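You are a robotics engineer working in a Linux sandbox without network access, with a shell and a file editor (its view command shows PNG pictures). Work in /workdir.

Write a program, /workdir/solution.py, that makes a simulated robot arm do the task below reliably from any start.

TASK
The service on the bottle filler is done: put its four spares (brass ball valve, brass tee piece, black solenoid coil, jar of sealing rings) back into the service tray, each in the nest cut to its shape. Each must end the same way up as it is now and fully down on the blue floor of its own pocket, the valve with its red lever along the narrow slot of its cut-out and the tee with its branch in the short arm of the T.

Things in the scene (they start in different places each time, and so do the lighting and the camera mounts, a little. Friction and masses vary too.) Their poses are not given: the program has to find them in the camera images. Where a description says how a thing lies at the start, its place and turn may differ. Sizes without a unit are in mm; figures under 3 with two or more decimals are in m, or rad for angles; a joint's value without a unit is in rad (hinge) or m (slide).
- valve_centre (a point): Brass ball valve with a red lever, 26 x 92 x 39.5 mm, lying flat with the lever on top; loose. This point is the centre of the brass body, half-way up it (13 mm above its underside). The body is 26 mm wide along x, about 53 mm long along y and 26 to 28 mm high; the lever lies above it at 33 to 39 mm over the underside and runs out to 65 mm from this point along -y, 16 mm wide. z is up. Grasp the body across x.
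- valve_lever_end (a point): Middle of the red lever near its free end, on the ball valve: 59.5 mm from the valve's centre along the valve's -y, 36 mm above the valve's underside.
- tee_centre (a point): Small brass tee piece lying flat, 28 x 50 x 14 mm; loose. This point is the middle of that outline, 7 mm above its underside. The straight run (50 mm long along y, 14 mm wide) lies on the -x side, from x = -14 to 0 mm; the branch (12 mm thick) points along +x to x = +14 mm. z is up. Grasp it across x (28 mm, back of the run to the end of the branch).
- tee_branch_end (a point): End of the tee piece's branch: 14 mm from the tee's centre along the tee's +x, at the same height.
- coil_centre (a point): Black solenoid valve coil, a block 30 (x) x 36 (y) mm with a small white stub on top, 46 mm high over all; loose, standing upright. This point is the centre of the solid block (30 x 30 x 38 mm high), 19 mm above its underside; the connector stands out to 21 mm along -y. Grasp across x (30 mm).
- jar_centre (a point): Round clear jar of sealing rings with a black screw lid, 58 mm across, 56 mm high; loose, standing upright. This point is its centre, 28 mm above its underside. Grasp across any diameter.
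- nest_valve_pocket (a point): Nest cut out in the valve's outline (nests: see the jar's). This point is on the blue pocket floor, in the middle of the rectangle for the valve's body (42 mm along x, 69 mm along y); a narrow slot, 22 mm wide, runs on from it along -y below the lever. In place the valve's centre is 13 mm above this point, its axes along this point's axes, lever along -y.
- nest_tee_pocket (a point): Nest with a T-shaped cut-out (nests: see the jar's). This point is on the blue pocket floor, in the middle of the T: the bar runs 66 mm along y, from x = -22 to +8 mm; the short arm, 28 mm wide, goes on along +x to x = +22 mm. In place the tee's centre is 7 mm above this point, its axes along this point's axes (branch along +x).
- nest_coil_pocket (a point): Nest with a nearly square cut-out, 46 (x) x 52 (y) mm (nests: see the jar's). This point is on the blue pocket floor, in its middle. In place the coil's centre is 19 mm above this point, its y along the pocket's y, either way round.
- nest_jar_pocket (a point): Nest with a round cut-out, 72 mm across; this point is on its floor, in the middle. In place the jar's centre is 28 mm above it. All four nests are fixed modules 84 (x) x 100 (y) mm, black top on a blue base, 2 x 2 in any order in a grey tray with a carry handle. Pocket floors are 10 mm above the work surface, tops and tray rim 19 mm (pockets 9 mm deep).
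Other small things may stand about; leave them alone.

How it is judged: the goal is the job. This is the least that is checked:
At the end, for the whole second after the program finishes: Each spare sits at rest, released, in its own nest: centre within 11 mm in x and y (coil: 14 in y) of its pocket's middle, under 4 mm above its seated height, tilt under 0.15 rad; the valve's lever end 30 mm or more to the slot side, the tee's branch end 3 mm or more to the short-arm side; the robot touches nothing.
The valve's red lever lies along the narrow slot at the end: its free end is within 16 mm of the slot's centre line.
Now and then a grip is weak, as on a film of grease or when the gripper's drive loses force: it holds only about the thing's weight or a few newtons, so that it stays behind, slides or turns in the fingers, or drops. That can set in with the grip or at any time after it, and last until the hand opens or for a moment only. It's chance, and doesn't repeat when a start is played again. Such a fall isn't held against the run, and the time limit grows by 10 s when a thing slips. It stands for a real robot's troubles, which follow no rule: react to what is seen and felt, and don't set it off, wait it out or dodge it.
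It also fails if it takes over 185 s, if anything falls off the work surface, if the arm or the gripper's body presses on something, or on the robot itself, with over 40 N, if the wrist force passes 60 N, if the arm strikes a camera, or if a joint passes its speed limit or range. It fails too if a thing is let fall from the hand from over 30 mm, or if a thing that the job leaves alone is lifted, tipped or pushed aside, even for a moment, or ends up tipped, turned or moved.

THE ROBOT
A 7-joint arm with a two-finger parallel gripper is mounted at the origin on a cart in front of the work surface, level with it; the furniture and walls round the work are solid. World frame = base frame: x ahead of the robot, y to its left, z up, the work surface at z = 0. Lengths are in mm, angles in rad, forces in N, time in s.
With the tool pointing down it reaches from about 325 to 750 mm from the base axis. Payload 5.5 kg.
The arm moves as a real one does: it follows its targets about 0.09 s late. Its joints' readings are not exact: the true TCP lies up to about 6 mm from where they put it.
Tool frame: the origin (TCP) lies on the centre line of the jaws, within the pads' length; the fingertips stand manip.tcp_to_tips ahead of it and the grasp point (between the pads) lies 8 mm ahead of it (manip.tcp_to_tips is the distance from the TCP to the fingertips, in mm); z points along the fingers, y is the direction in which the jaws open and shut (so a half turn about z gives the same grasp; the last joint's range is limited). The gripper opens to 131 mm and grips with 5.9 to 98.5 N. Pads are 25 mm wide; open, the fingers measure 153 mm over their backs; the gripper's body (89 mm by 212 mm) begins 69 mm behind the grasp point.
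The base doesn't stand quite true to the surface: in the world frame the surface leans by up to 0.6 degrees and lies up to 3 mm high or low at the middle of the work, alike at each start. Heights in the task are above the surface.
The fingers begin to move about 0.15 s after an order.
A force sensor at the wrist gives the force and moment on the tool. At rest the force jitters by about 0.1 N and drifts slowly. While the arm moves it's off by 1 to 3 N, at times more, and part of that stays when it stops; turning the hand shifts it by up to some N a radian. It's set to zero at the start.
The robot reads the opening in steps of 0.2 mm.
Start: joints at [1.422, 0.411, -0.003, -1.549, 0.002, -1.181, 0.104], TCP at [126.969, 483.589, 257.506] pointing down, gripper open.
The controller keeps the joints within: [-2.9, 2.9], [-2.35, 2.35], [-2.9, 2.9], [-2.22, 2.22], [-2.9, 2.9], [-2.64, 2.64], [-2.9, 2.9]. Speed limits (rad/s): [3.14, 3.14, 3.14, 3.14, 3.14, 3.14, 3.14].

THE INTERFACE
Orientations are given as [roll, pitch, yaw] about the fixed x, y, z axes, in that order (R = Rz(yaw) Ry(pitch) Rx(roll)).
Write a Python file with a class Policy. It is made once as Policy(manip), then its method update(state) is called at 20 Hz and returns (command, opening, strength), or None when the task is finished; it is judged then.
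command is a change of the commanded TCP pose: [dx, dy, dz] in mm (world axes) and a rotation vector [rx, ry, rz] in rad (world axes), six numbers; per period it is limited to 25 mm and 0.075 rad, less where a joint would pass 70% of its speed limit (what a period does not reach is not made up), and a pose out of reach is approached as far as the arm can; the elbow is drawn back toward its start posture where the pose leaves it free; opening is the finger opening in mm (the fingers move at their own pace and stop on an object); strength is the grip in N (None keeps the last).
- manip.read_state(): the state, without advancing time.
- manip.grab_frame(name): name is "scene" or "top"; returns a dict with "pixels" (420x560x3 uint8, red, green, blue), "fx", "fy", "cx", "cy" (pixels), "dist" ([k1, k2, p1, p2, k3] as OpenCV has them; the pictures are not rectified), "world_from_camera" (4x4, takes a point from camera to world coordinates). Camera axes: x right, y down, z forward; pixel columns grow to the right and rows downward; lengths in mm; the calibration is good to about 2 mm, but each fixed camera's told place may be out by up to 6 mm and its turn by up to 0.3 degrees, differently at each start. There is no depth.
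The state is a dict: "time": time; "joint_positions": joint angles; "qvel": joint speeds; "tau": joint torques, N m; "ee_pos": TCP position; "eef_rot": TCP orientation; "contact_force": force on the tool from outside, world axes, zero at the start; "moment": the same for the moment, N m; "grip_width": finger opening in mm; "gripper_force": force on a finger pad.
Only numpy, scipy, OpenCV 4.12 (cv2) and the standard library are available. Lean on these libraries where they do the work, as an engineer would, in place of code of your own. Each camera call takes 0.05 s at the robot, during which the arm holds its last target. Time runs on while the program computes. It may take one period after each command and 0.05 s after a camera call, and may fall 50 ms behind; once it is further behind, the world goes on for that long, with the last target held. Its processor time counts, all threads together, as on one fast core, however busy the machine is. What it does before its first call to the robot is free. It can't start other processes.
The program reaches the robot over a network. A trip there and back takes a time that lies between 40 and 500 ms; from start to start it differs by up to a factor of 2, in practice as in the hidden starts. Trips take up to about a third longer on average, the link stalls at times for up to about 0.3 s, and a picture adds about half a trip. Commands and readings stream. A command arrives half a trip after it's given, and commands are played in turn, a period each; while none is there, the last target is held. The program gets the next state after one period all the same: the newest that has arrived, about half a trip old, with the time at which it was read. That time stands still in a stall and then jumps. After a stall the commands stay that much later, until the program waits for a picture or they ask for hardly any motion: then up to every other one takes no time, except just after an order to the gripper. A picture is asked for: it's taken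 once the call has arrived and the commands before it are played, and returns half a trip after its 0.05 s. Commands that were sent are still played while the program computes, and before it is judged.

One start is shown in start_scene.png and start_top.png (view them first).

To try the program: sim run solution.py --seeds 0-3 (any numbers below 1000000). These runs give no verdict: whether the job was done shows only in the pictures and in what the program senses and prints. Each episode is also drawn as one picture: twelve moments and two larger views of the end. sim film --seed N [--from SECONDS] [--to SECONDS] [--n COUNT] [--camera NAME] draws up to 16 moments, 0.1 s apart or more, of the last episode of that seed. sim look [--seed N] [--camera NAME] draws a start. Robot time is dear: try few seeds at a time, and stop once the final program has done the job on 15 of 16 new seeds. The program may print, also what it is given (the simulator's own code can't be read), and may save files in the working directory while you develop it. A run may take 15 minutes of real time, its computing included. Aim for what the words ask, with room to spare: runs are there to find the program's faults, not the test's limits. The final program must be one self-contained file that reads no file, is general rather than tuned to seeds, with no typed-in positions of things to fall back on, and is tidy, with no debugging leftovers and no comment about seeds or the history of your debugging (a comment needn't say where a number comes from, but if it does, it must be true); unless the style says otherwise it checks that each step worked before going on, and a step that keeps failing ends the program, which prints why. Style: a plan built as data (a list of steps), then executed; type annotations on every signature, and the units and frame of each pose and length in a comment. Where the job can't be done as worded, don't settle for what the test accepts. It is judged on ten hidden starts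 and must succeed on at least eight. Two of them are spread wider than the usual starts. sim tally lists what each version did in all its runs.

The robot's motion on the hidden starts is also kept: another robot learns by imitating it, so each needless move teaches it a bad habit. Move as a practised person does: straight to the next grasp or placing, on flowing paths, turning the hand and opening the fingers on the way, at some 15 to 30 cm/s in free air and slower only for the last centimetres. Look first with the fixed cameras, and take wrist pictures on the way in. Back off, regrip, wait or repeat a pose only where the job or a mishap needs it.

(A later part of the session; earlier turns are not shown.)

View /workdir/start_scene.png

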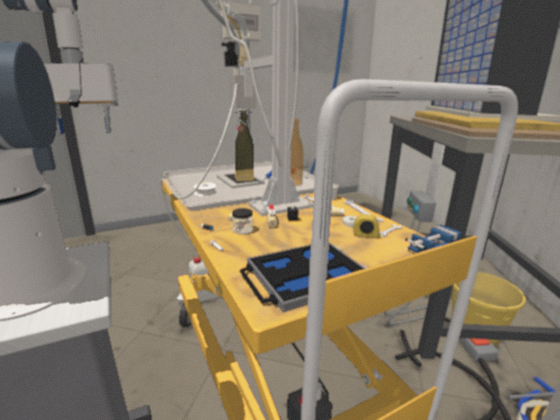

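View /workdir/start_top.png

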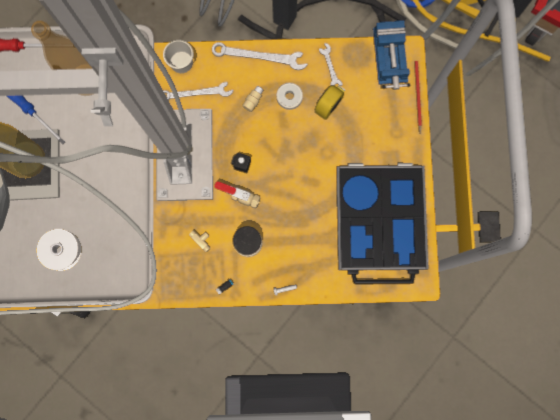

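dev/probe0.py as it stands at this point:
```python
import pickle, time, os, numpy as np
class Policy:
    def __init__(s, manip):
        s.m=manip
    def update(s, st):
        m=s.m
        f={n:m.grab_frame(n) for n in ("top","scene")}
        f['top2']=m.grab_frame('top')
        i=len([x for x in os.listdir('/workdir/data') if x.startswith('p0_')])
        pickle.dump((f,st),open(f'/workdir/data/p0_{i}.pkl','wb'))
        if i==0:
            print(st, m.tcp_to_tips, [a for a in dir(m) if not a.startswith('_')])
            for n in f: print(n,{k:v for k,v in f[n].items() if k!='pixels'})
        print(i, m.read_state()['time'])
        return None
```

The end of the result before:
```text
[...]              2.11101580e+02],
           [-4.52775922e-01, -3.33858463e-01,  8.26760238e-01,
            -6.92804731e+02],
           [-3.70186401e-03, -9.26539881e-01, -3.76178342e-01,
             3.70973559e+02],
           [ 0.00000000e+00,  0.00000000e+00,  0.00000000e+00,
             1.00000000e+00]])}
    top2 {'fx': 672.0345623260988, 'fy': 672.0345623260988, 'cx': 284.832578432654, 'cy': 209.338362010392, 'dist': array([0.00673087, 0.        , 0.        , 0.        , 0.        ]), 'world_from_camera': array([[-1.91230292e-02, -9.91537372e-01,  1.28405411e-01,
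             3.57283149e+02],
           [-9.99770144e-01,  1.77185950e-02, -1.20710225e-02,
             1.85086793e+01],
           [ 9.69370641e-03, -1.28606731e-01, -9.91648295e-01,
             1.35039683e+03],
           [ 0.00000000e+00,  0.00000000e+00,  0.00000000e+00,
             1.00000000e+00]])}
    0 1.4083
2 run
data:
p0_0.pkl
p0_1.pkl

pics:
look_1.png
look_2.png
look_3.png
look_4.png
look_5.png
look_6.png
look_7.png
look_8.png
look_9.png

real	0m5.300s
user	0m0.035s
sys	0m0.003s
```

```bash
cd /workdir; cat > dev/rect.py <<'E'
import pickle,cv2,numpy as np,sys
def proj(f,P):
    T=np.linalg.inv(f['world_from_camera']);K=np.array([[f['fx'],0,f['cx']],[0,f['fy'],f['cy']],[0,0,1]])
    P=np.asarray(P,float);sh=P.shape[:-1]
    C=P.reshape(-1,3)@T[:3,:3].T+T[:3,3]
    x=C[:,:2]/C[:,2:];r2=(x**2).sum(1,keepdims=True)
    x=x*(1+f['dist'][0]*r2)
    return (x*[f['fx'],f['fy']]+[f['cx'],f['cy']]).reshape(*sh,2)
def rect(f,z=0,s=1.5):
    xs=np.arange(900,200,-1/s);ys=np.arange(500,-500,-1/s)
    X,Y=np.meshgrid(xs,ys,indexing='ij')
    uv=proj(f,np.stack([X,Y,X*0+z],-1)).astype(np.float32)
    im=cv2.remap(f['pixels'][...,::-1],uv[...,0],uv[...,1],cv2.INTER_CUBIC)
    for x in range(200,901,100): cv2.line(im,(0,int((900-x)*s)),(2000,int((900-x)*s)),(0,255,0),1);cv2.putText(im,str(x),(0,int((900-x)*s)),0,.5,(0,0,255))
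    for y in range(-500,501,100): cv2.line(im,(int((500-y)*s),0),(int((500-y)*s),2000),(0,255,0),1);cv2.putText(im,str(y),(int((500-y)*s),12),0,.5,(0,0,255))
    return im
if __name__=='__main__':
    for i in (0,1):
        f,st=pickle.load(open(f'data/p0_{i}.pkl','rb'));print(st['joint_positions'],st['ee_pos'],st['eef_rot'],f['top']['fx'],f['top']['world_from_camera'][:3,3],f['scene']['world_from_camera'][:3,3], (f['top']['pixels'].astype(float)-f['top2']['pixels']).std())
    cv2.imwrite('m1.png',rect(f['top']))
    cv2.imwrite('m2.png',cv2.resize(f['scene']['pixels'][...,::-1],None,fx=2.5,fy=2.5,interpolation=cv2.INTER_CUBIC))
E
python3 dev/rect.py
```

View /workdir/m1.png

View /workdir/m2.png

```text
[ 1.42170978  0.41148419 -0.00213816 -1.55586952  0.0027383  -1.18109165
  0.10389638] [125.40200371 480.57581654 255.11707199] [-3.14064168  0.0069886   1.31480511] 672.0345623260988 [ 357.28314881   18.50867932 1350.39683015] [ 211.10157983 -692.80473097  370.97355861] 0.5580582116384335
[ 1.42170442  0.41147927 -0.00213068 -1.55586419  0.00273678 -1.18110583
  0.10390698] [125.40131338 480.57483108 255.12082768] [-3.14064056  0.0069927   1.31479663] 672.0345623260988 [ 357.526394     29.22379835 1354.82062676] [ 194.91918124 -711.20379251  368.47642693] 0.553754098923194
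```

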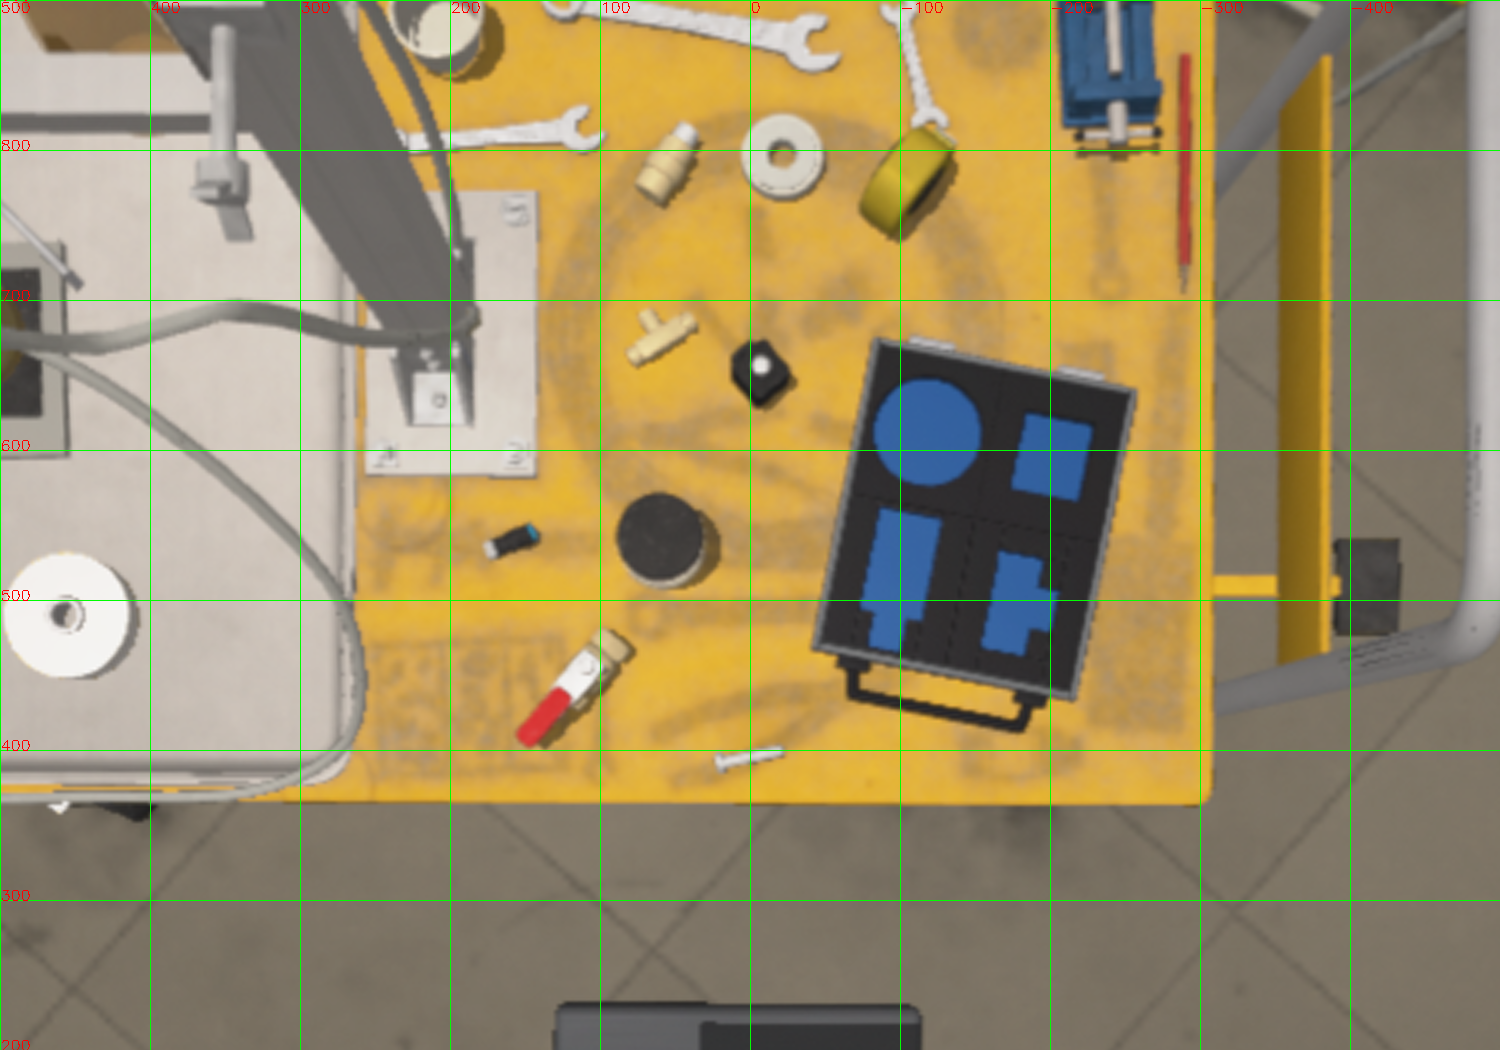

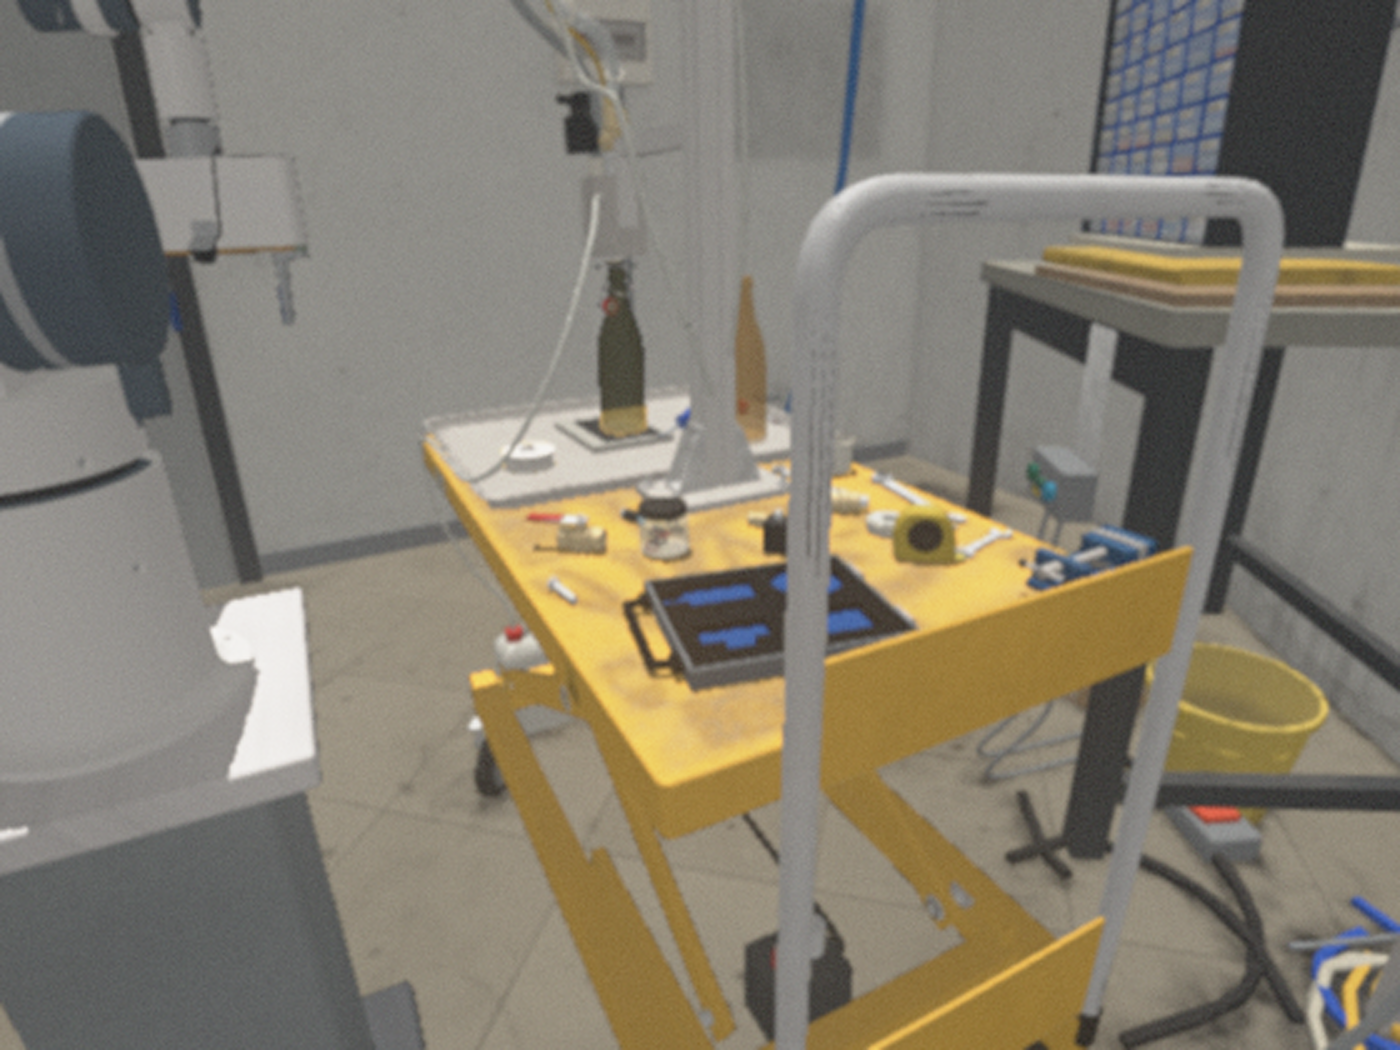

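```bash
cd /workdir; cat > dev/probe1.py <<'E'
import pickle, time, os, numpy as np
from scipy.spatial.transform import Rotation as R
def down(yaw): return R.from_euler('xyz',[np.pi,0,yaw])
class Policy:
    def __init__(s, manip):
        s.m=manip; s.g=None; s.log=[]; s.fr=[]; s.op=131
    def move(s,p,yaw,v=220):
        p=np.array(p,float); p0=s.p.copy(); y0=s.yaw
        n=int(max(np.linalg.norm(p-p0)/v*1.5,abs(yaw-y0)/1.2*1.5,.3)*20)+1
        for i in range(1,n+1):
            u=i/n; u=u*u*(3-2*u)
            q=p0+(p-p0)*u; y=y0+(yaw-y0)*u
            d=np.r_[q-s.p,(down(y)*s.R.inv()).as_rotvec()]
            s.p=q; s.yaw=y; s.R=down(y)
            yield d
    def wait(s,n):
        for i in range(n): yield np.zeros(6)
    def snap(s):
        yield from s.wait(6)
        f={n:s.m.grab_frame(n) for n in ("top","scene")}
        s.fr.append((f,s.m.read_state(),s.p.copy(),s.yaw))
    def run(s):
        s.p=s.st['ee_pos'].copy(); s.R=R.from_euler('xyz',s.st['eef_rot']); s.yaw=s.st['eef_rot'][2]
        yield from s.snap()
        yield from s.move([300,300,230],1.0)
        yield from s.snap()
        s.op=60
        yield from s.move([450,100,150],1.57)
        yield from s.snap()
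        yield from s.move([450,100,100],0)
        yield from s.snap()
        yield from s.move([620,0,100],-1.57)
        yield from s.snap()
        s.op=30
        yield from s.move([600,-180,100],0)
        yield from s.snap()
        s.op=100
        yield from s.move([480,-120,100],1.57)
        yield from s.snap()
    def update(s, st):
        s.st=st
        if s.g is None: s.g=s.run()
        try: d=next(s.g)
        except StopIteration:
            i=len([x for x in os.listdir('/workdir/data') if x.startswith('p1_')])
            pickle.dump((s.fr,s.log),open(f'/workdir/data/p1_{i}.pkl','wb')); return None
        s.log.append((st,s.p.copy(),s.yaw,s.op))
        return d,s.op,20
E
time sim run dev/probe1.py --seeds 2; python3 -c "
import pickle,cv2,numpy as np
np.set_printoptions(precision=3,suppress=True,linewidth=200)
fr,log=pickle.load(open('data/p1_0.pkl','rb'))
for f,st,p,y in fr: print(st['time'],p,y,st['ee_pos'],st['eef_rot'],st['joint_positions'],st['contact_force'],st['grip_width'])
cv2.imwrite('m1.png',np.vstack([np.hstack([fr[i+j][0]['top']['pixels'] for j in range(3)]) for i in (1,4)])[...,::-1])
cv2.imwrite('m2.png',np.vstack([np.hstack([fr[i+j][0]['scene']['pixels'] for j in range(3)]) for i in (1,4)])[...,::-1])
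for st,p,y,op in log[:140:2]: print(round(st['time'],3),p,st['ee_pos'],op,round(st['grip_width'],1),st['contact_force'])
"
```

View /workdir/m1.png

View /workdir/m2.png

```text
seed 2: ran (23.0 s)
  peaks (forces smoothed over 0.04 s; joint_speed as a share of its limit): {'wrist_N': 1.81, 'joint_speed': 0.39}
seed 2 drawn, picture: /workdir/pics/film_3_2.png
1 run
1.25 [125.4   480.581 255.119] 1.3148141395895898 [125.446 480.565 255.159] [-3.141  0.007  1.315] [ 1.422  0.411 -0.002 -1.556  0.003 -1.181  0.104] [ 0.039  0.052 -0.148] 131.06799999999998
4.425 [300. 300. 230.] 1.0 [301.508 302.925 232.032] [ 3.141 -0.006  0.999] [ 1.052  0.342 -0.181 -1.76   0.07  -1.039 -0.153] [-0.199 -0.414  0.481] 131.06799999999998
7.65 [450. 100. 150.] 1.57 [451.625 102.736 152.369] [ 3.141 -0.007  1.569] [ 0.384  0.487 -0.071 -1.79   0.052 -0.864 -1.281] [-0.189 -0.055  0.01 ] 59.891999999999996
11.0917 [450. 100. 100.] 0.0 [451.526 103.34  102.318] [ 3.141 -0.007 -0.   ] [ 0.544  0.665 -0.301 -1.74   0.262 -0.77   0.115] [-0.518 -0.255 -0.197] 59.891999999999996
14.55 [620.   0. 100.] -1.57 [621.483   3.038 102.127] [ 3.14  -0.007 -1.571] [ 0.211  0.922 -0.242 -1.186  0.213 -1.06   1.528] [-0.805  0.266 -0.401] 59.891999999999996
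17.9833 [ 600. -180.  100.] 0.0 [ 601.612 -176.963  102.445] [ 3.141 -0.007 -0.001] [-0.307  0.78   0.183 -1.365 -0.152 -1.004 -0.095] [-0.54  -0.391 -0.018] 29.945999999999998
21.5333 [ 480. -120.  100.] 1.57 [ 481.617 -116.872  102.437] [ 3.141 -0.007  1.57 ] [-0.319  0.53   0.25  -1.866 -0.172 -0.766 -1.547] [0.199 0.144 0.002] 100.037
0.0 [125.4   480.581 255.119] [125.4   480.581 255.119] 131 131.1 [0. 0. 0.]
0.0 [125.4   480.581 255.119] [125.4   480.581 255.119] 131 131.1 [0. 0. 0.]
0.008 [125.4   480.581 255.119] [125.405 480.576 255.123] 131 131.1 [ 0.042  0.035 -0.038]
0.133 [125.819 480.147 255.058] [125.438 480.57  255.145] 131 131.1 [ 0.083 -0.109 -0.24 ]
1.35 [129.028 476.829 254.597] [125.448 480.566 255.161] 131 131.1 [ 0.185 -0.029 -0.027]
1.45 [135.071 470.578 253.727] [125.441 480.57  255.164] 131 131.1 [-0.061 -0.16   0.121]
1.55 [143.558 461.801 252.506] [125.444 480.564 255.156] 131 131.1 [ 0.284 -0.005  0.207]
1.65 [154.097 450.901 250.99 ] [125.437 480.575 255.178] 131 131.1 [ 0.296 -0.254 -0.015]
1.75 [166.298 438.282 249.235] [125.961 482.042 256.234] 131 131.1 [-0.413  0.269 -0.149]
1.85 [179.769 424.349 247.297] [129.506 478.74  256.523] 131 131.1 [-0.448  0.306 -0.489]
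1.95 [194.12  409.507 245.232] [136.859 471.955 255.748] 131 131.1 [-1.127  0.341 -0.102]
2.05 [208.959 394.159 243.097] [146.547 462.395 254.502] 131 131.1 [ 0.26  -0.772  0.049]
2.15 [223.897 378.71  240.949] [157.119 452.066 253.189] 131 131.1 [-0.711 -0.044 -0.424]
2.25 [238.541 363.565 238.842] [169.846 439.125 251.459] 131 131.1 [-0.974 -0.438  0.057]
2.35 [252.501 349.127 236.833] [183.805 424.898 249.594] 131 131.1 [0.072 0.626 0.016]
2.45 [265.385 335.8   234.98 ] [197.838 410.498 247.701] 131 131.1 [-0.073 -0.296 -0.089]
2.55 [276.804 323.99  233.337] [211.682 396.219 245.549] 131 131.1 [-0.8   -0.208  0.379]
2.65 [286.366 314.101 231.961] [226.79  380.489 243.387] 131 131.1 [ 0.032  0.216 -0.61 ]
2.75 [293.68  306.537 230.909] [241.474 365.276 241.345] 131 131.1 [ 0.061  0.633 -0.995]
2.85 [298.355 301.702 230.237] [255.407 350.811 239.38 ] 131 131.1 [-0.533  0.221 -0.192]
2.933 [300. 300. 230.] [266.187 339.586 237.864] 131 131.1 [-0.195  0.365 -0.593]
3.05 [300. 300. 230.] [279.676 325.782 236.557] 131 131.1 [ 0.238 -1.26   0.188]
3.15 [300. 300. 230.] [289.107 316.39  235.946] 131 131.1 [ 0.92  -0.674  0.402]
3.25 [300. 300. 230.] [296.212 309.392 235.547] 131 131.1 [ 0.021 -0.866  0.114]
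4.475 [301.337 298.217 229.287] [301.509 302.925 232.035] 60 131.1 [-0.027 -0.19   0.282]
4.575 [305.144 293.141 227.257] [301.521 302.924 232.036] 60 131.1 [0.215 0.078 0.451]
4.675 [311.111 285.185 224.074] [301.52  302.926 232.034] 60 131.1 [ 0.07  -0.376  0.427]
4.775 [318.93  274.76  219.904] [301.521 302.928 232.035] 60 131.1 [ 0.541 -0.3    0.261]
4.875 [328.292 262.277 214.911] [301.745 302.802 231.884] 60 131.1 [ 0.24  -0.144  0.565]
4.975 [338.889 248.148 209.259] [303.368 300.461 230.568] 60 123.0 [-0.827  0.041 -0.449]
5.067 [350.412 232.785 203.114] [307.035 295.493 228.709] 60 103.7 [-0.584 -0.15  -0.384]
5.167 [362.551 216.598 196.639] [313.136 287.725 226.046] 60 80.5 [-0.627 -0.22  -0.506]
5.258 [375. 200. 190.] [320.609 278.233 223.153] 60 63.8 [0.286 0.342 0.33 ]
5.375 [387.449 183.402 183.361] [332.305 263.755 219.037] 60 60.3 [-0.49   0.949 -0.239]
5.467 [399.588 167.215 176.886] [342.36  250.482 214.025] 60 60.1 [-0.335 -0.214  0.023]
5.567 [411.111 151.852 170.741] [354.143 234.802 207.887] 60 60.1 [-0.707  0.785  0.096]
5.667 [421.708 137.723 165.089] [366.473 218.34  201.443] 60 60.1 [ 0.312 -0.492 -0.931]
5.775 [431.07  125.24  160.096] [379.964 200.178 194.25 ] 60 59.9 [ 0.644 -0.811  0.568]
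5.875 [438.889 114.815 155.926] [391.304 185.065 188.058] 60 59.9 [ 0.409 -0.499  0.531]
5.975 [444.856 106.859 152.743] [401.953 168.539 180.893] 60 59.9 [-0.24   0.335 -0.386]
6.075 [448.663 101.783 150.713] [411.05  152.513 173.528] 60 59.9 [-1.295 -0.344  0.529]
6.175 [450. 100. 150.] [421.601 138.342 167.846] 60 59.9 [0.39  0.366 0.364]
6.267 [450. 100. 150.] [430.192 126.886 163.242] 60 59.9 [ 0.377 -1.612 -0.138]
6.375 [450. 100. 150.] [438.557 115.519 158.635] 60 59.9 [ 0.197  0.37  -0.426]
6.467 [450. 100. 150.] [443.975 108.173 155.649] 60 59.9 [0.529 0.196 0.109]
7.708 [450.    100.    149.637] [451.624 102.745 152.369] 60 59.9 [-0.266  0.254 -0.032]
7.808 [450.  100.  148.6] [451.632 102.74  152.371] 60 59.9 [ 0.035 -0.006 -0.099]
7.9 [450.    100.    146.963] [451.58  102.993 152.368] 60 59.9 [-0.43   0.099 -0.277]
8.0 [450.  100.  144.8] [451.549 103.067 152.367] 60 59.9 [ 0.239 -0.167 -0.043]
8.108 [450.    100.    142.188] [451.55  103.188 152.354] 60 59.9 [ 0.058 -0.11   0.245]
8.208 [450.  100.  139.2] [451.973 104.603 151.622] 60 59.9 [-0.141  0.044 -0.34 ]
8.308 [450.    100.    135.912] [452.259 104.775 150.504] 60 59.9 [ 0.102  0.386 -0.35 ]
8.408 [450.  100.  132.4] [452.031 104.327 148.889] 60 59.9 [ 0.533 -0.211  0.21 ]
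8.5 [450.    100.    128.738] [452.156 104.52  147.072] 60 59.9 [ 0.427 -0.665 -0.17 ]
8.608 [450. 100. 125.] [452.089 104.563 144.19 ] 60 59.9 [ 0.359 -0.528 -0.714]
8.7 [450.    100.    121.262] [452.04  104.621 141.387] 60 59.9 [ 0.39  -0.376 -0.095]
8.808 [450.  100.  117.6] [451.988 104.716 137.746] 60 59.9 [ 0.29  -0.948  0.421]
8.9 [450.    100.    114.088] [451.949 104.785 134.466] 60 59.9 [0.271 0.019 0.132]
9.008 [450.  100.  110.8] [451.891 104.863 130.411] 60 59.9 [-1.023 -0.127  0.272]
9.1 [450.    100.    107.812] [451.846 104.932 126.909] 60 59.9 [-0.233 -0.653  0.092]
9.208 [450.  100.  105.2] [451.787 105.    122.767] 60 59.9 [ 0.517 -0.416 -1.036]
9.308 [450.    100.    103.037] [451.739 105.055 119.021] 60 59.9 [ 0.183 -0.389  0.16 ]
9.4 [450.  100.  101.4] [451.694 105.096 115.723] 60 59.9 [-0.14  -0.091  0.506]
9.508 [450.    100.    100.362] [451.645 105.137 112.067] 60 59.9 [-0.582 -1.303 -0.404]
9.6 [450. 100. 100.] [451.601 105.162 109.252] 60 59.9 [ 0.059 -1.295 -0.464]
9.708 [450. 100. 100.] [451.569 105.174 106.348] 60 59.9 [ 0.369 -1.168 -0.09 ]
9.808 [450. 100. 100.] [451.54  105.169 104.149] 60 59.9 [-0.36  -0.649 -0.661]
9.908 [450. 100. 100.] [451.532 105.17  102.491] 60 59.9 [-0.52  -1.078 -0.207]
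11.142 [451.233  99.275 100.   ] [451.522 103.374 102.305] 60 59.9 [-0.236 -0.454 -0.25 ]
11.242 [454.76  97.2  100.  ] [451.534 103.26  102.305] 60 59.9 [-0.398 -0.484  0.119]

real	0m27.370s
user	0m0.028s
sys	0m0.004s
```

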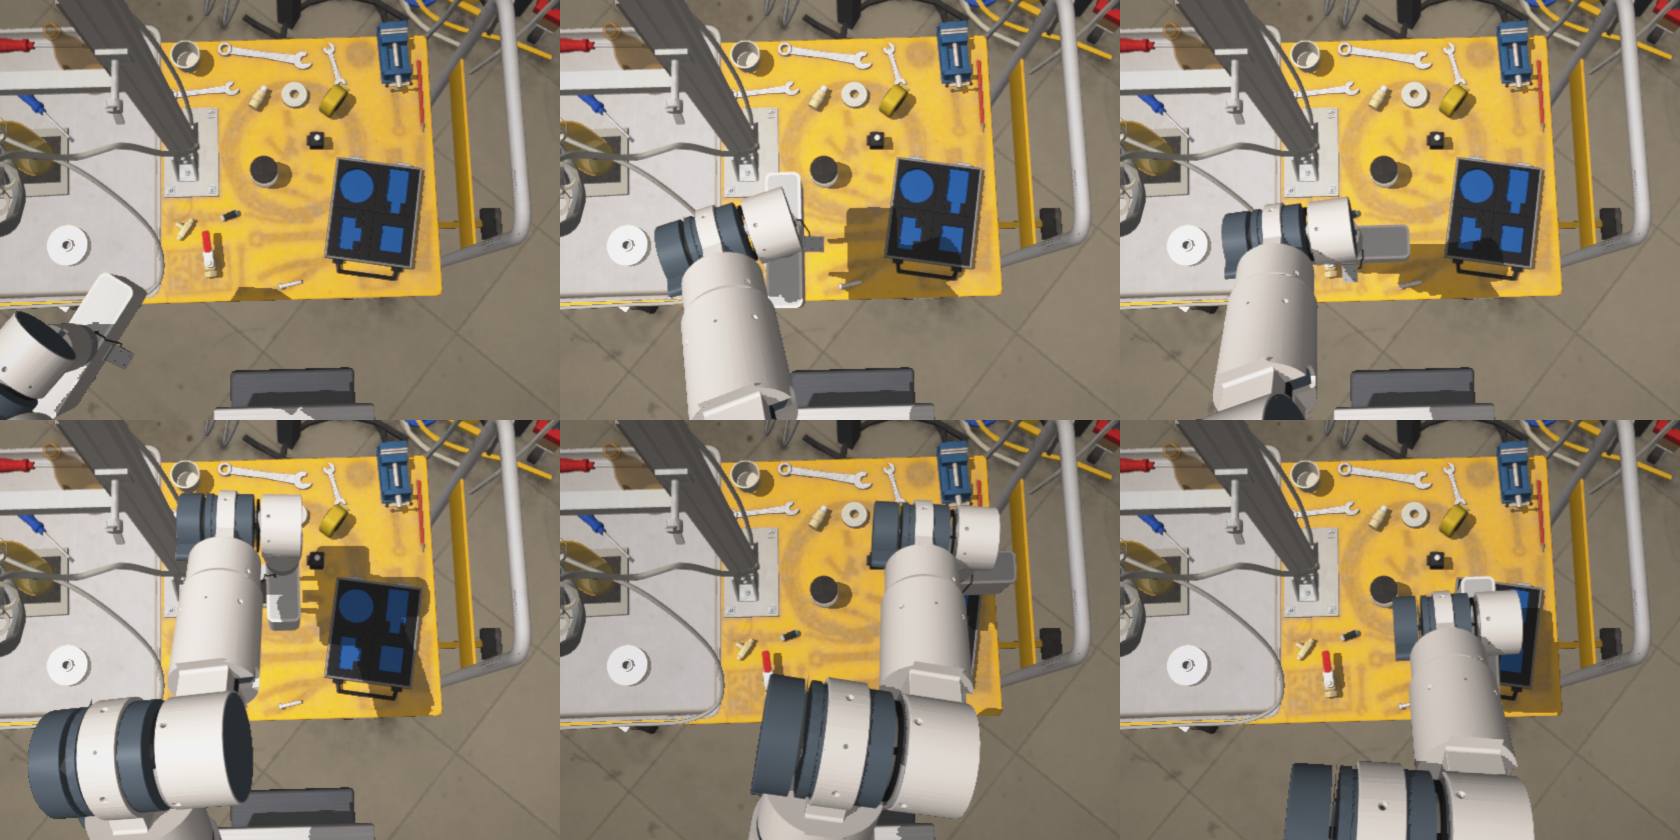

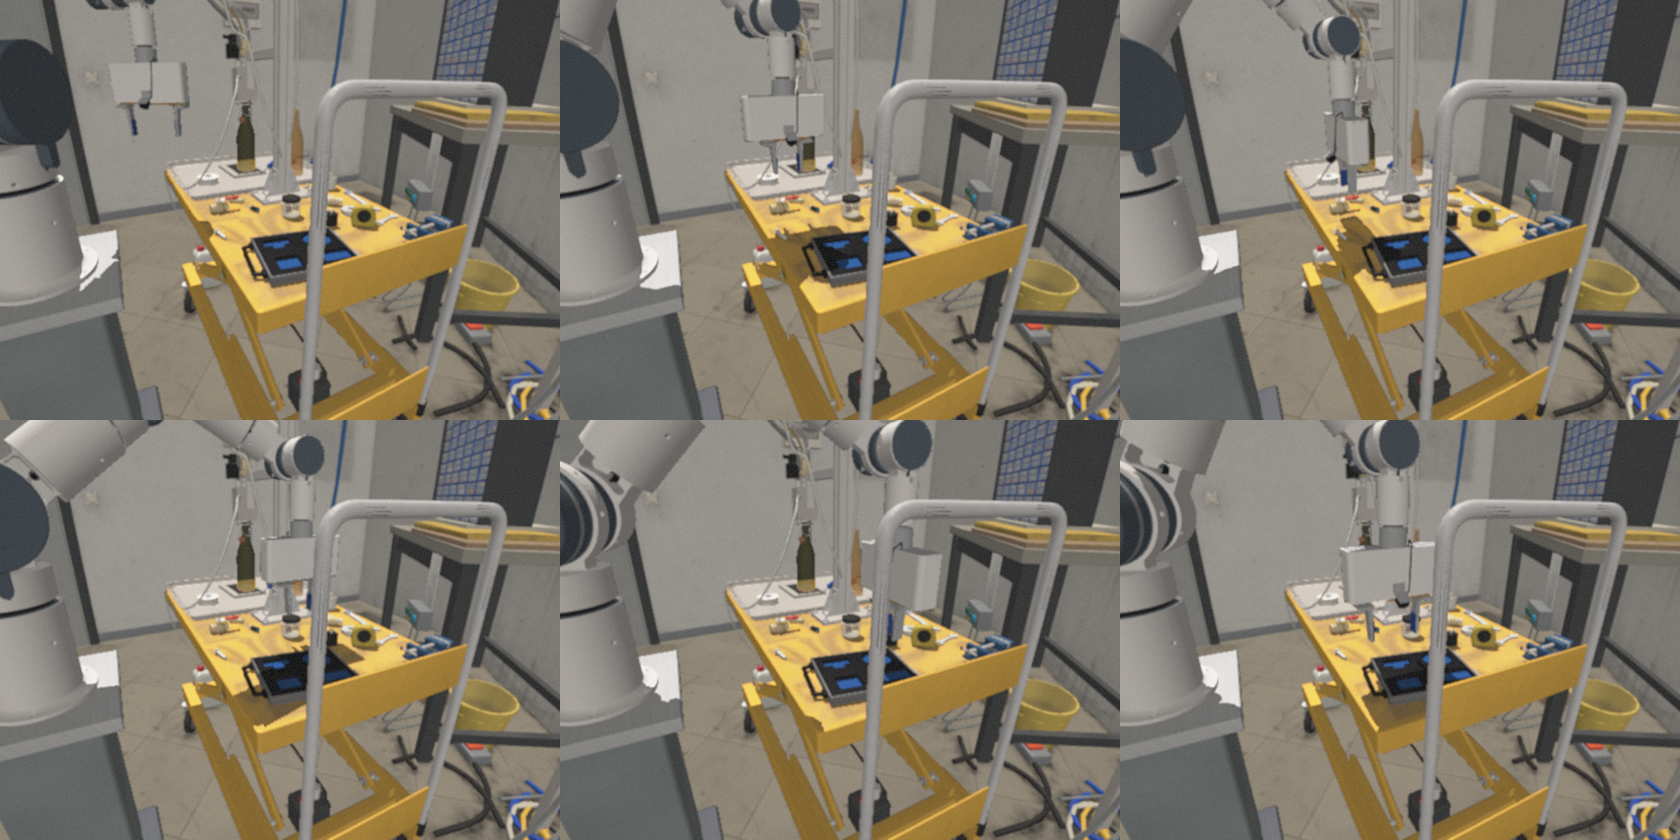

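```bash
cd /workdir; cat > dev/kin.py <<'E'
import pickle,numpy as np
from scipy.spatial.transform import Rotation as R
from scipy.optimize import least_squares
np.set_printoptions(precision=3,suppress=True,linewidth=200)
fr,log=pickle.load(open('data/p1_0.pkl','rb'))
Q=np.array([l[0]['joint_positions'] for l in log]);P=np.array([l[0]['ee_pos'] for l in log]);Rr=R.from_euler('xyz',[l[0]['eef_rot'] for l in log])
import itertools
best=[]
for sg in itertools.product([1,-1],repeat=6):
    sg=(1,)+sg
    M=R.identity(len(Q));Ms=[]
    for i in range(7):
        ax=np.array([0,0,1.]) if i%2==0 else np.array([0,1.,0])
        M=M*R.from_rotvec(np.outer(Q[:,i]*sg[i],ax));Ms.append(M)
    D=M.inv()*Rr; e=(D*D[0].inv()).magnitude().max()
    best.append((e,sg,D[0].as_euler('xyz'),Ms))
best.sort(key=lambda x:x[0]);print([b[:3] for b in best[:2]])
Ms=best[0][3]
A=np.concatenate([np.tile(np.eye(3),(len(Q),1,1))]+[m.as_matrix() for m in Ms],2).reshape(-1,24)
x,res,rk,sv=np.linalg.lstsq(A,P.ravel(),rcond=1e-4);print(x.reshape(-1,3),rk,np.abs(A@x-P.ravel()).max())
E
python3 dev/kin.py; python3 -c "
import pickle,cv2,numpy as np
fr,log=pickle.load(open('data/p1_0.pkl','rb'))
z=lambda a,k:cv2.resize(a[...,::-1],None,fx=k,fy=k,interpolation=cv2.INTER_CUBIC)
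cv2.imwrite('m1.png',np.hstack([z(fr[2][0]['top']['pixels'][150:330,170:300],5),z(fr[3][0]['top']['pixels'][150:330,170:300],5)]))
cv2.imwrite('m2.png',np.vstack([np.hstack([z(fr[1][0]['scene']['pixels'][40:160,90:220],6),z(fr[2][0]['scene']['pixels'][70:190,160:290],6)]),np.hstack([z(fr[3][0]['scene']['pixels'][100:220,160:290],6),z(fr[6][0]['scene']['pixels'][110:230,200:330],6)])]))
"
```

View /workdir/m1.png

View /workdir/m2.png

```text
[(np.float64(1.258788468665309e-15), (1, 1, 1, -1, 1, -1, 1), array([ 0.   ,  0.   , -3.142])), (np.float64(0.04001295155905798), (1, -1, 1, 1, 1, 1, 1), array([ 0.002, -0.014,  3.142]))]
[[ -0.      0.    177.72 ]
 [  0.     59.7   177.72 ]
 [ -0.     59.7   218.145]
 [  0.    -48.86  218.145]
 [  0.    -48.86  174.7  ]
 [ -0.    -37.09  174.7  ]
 [  0.    -37.09  182.605]
 [ -0.      0.    182.605]] 17 8.810729923425242e-13
```

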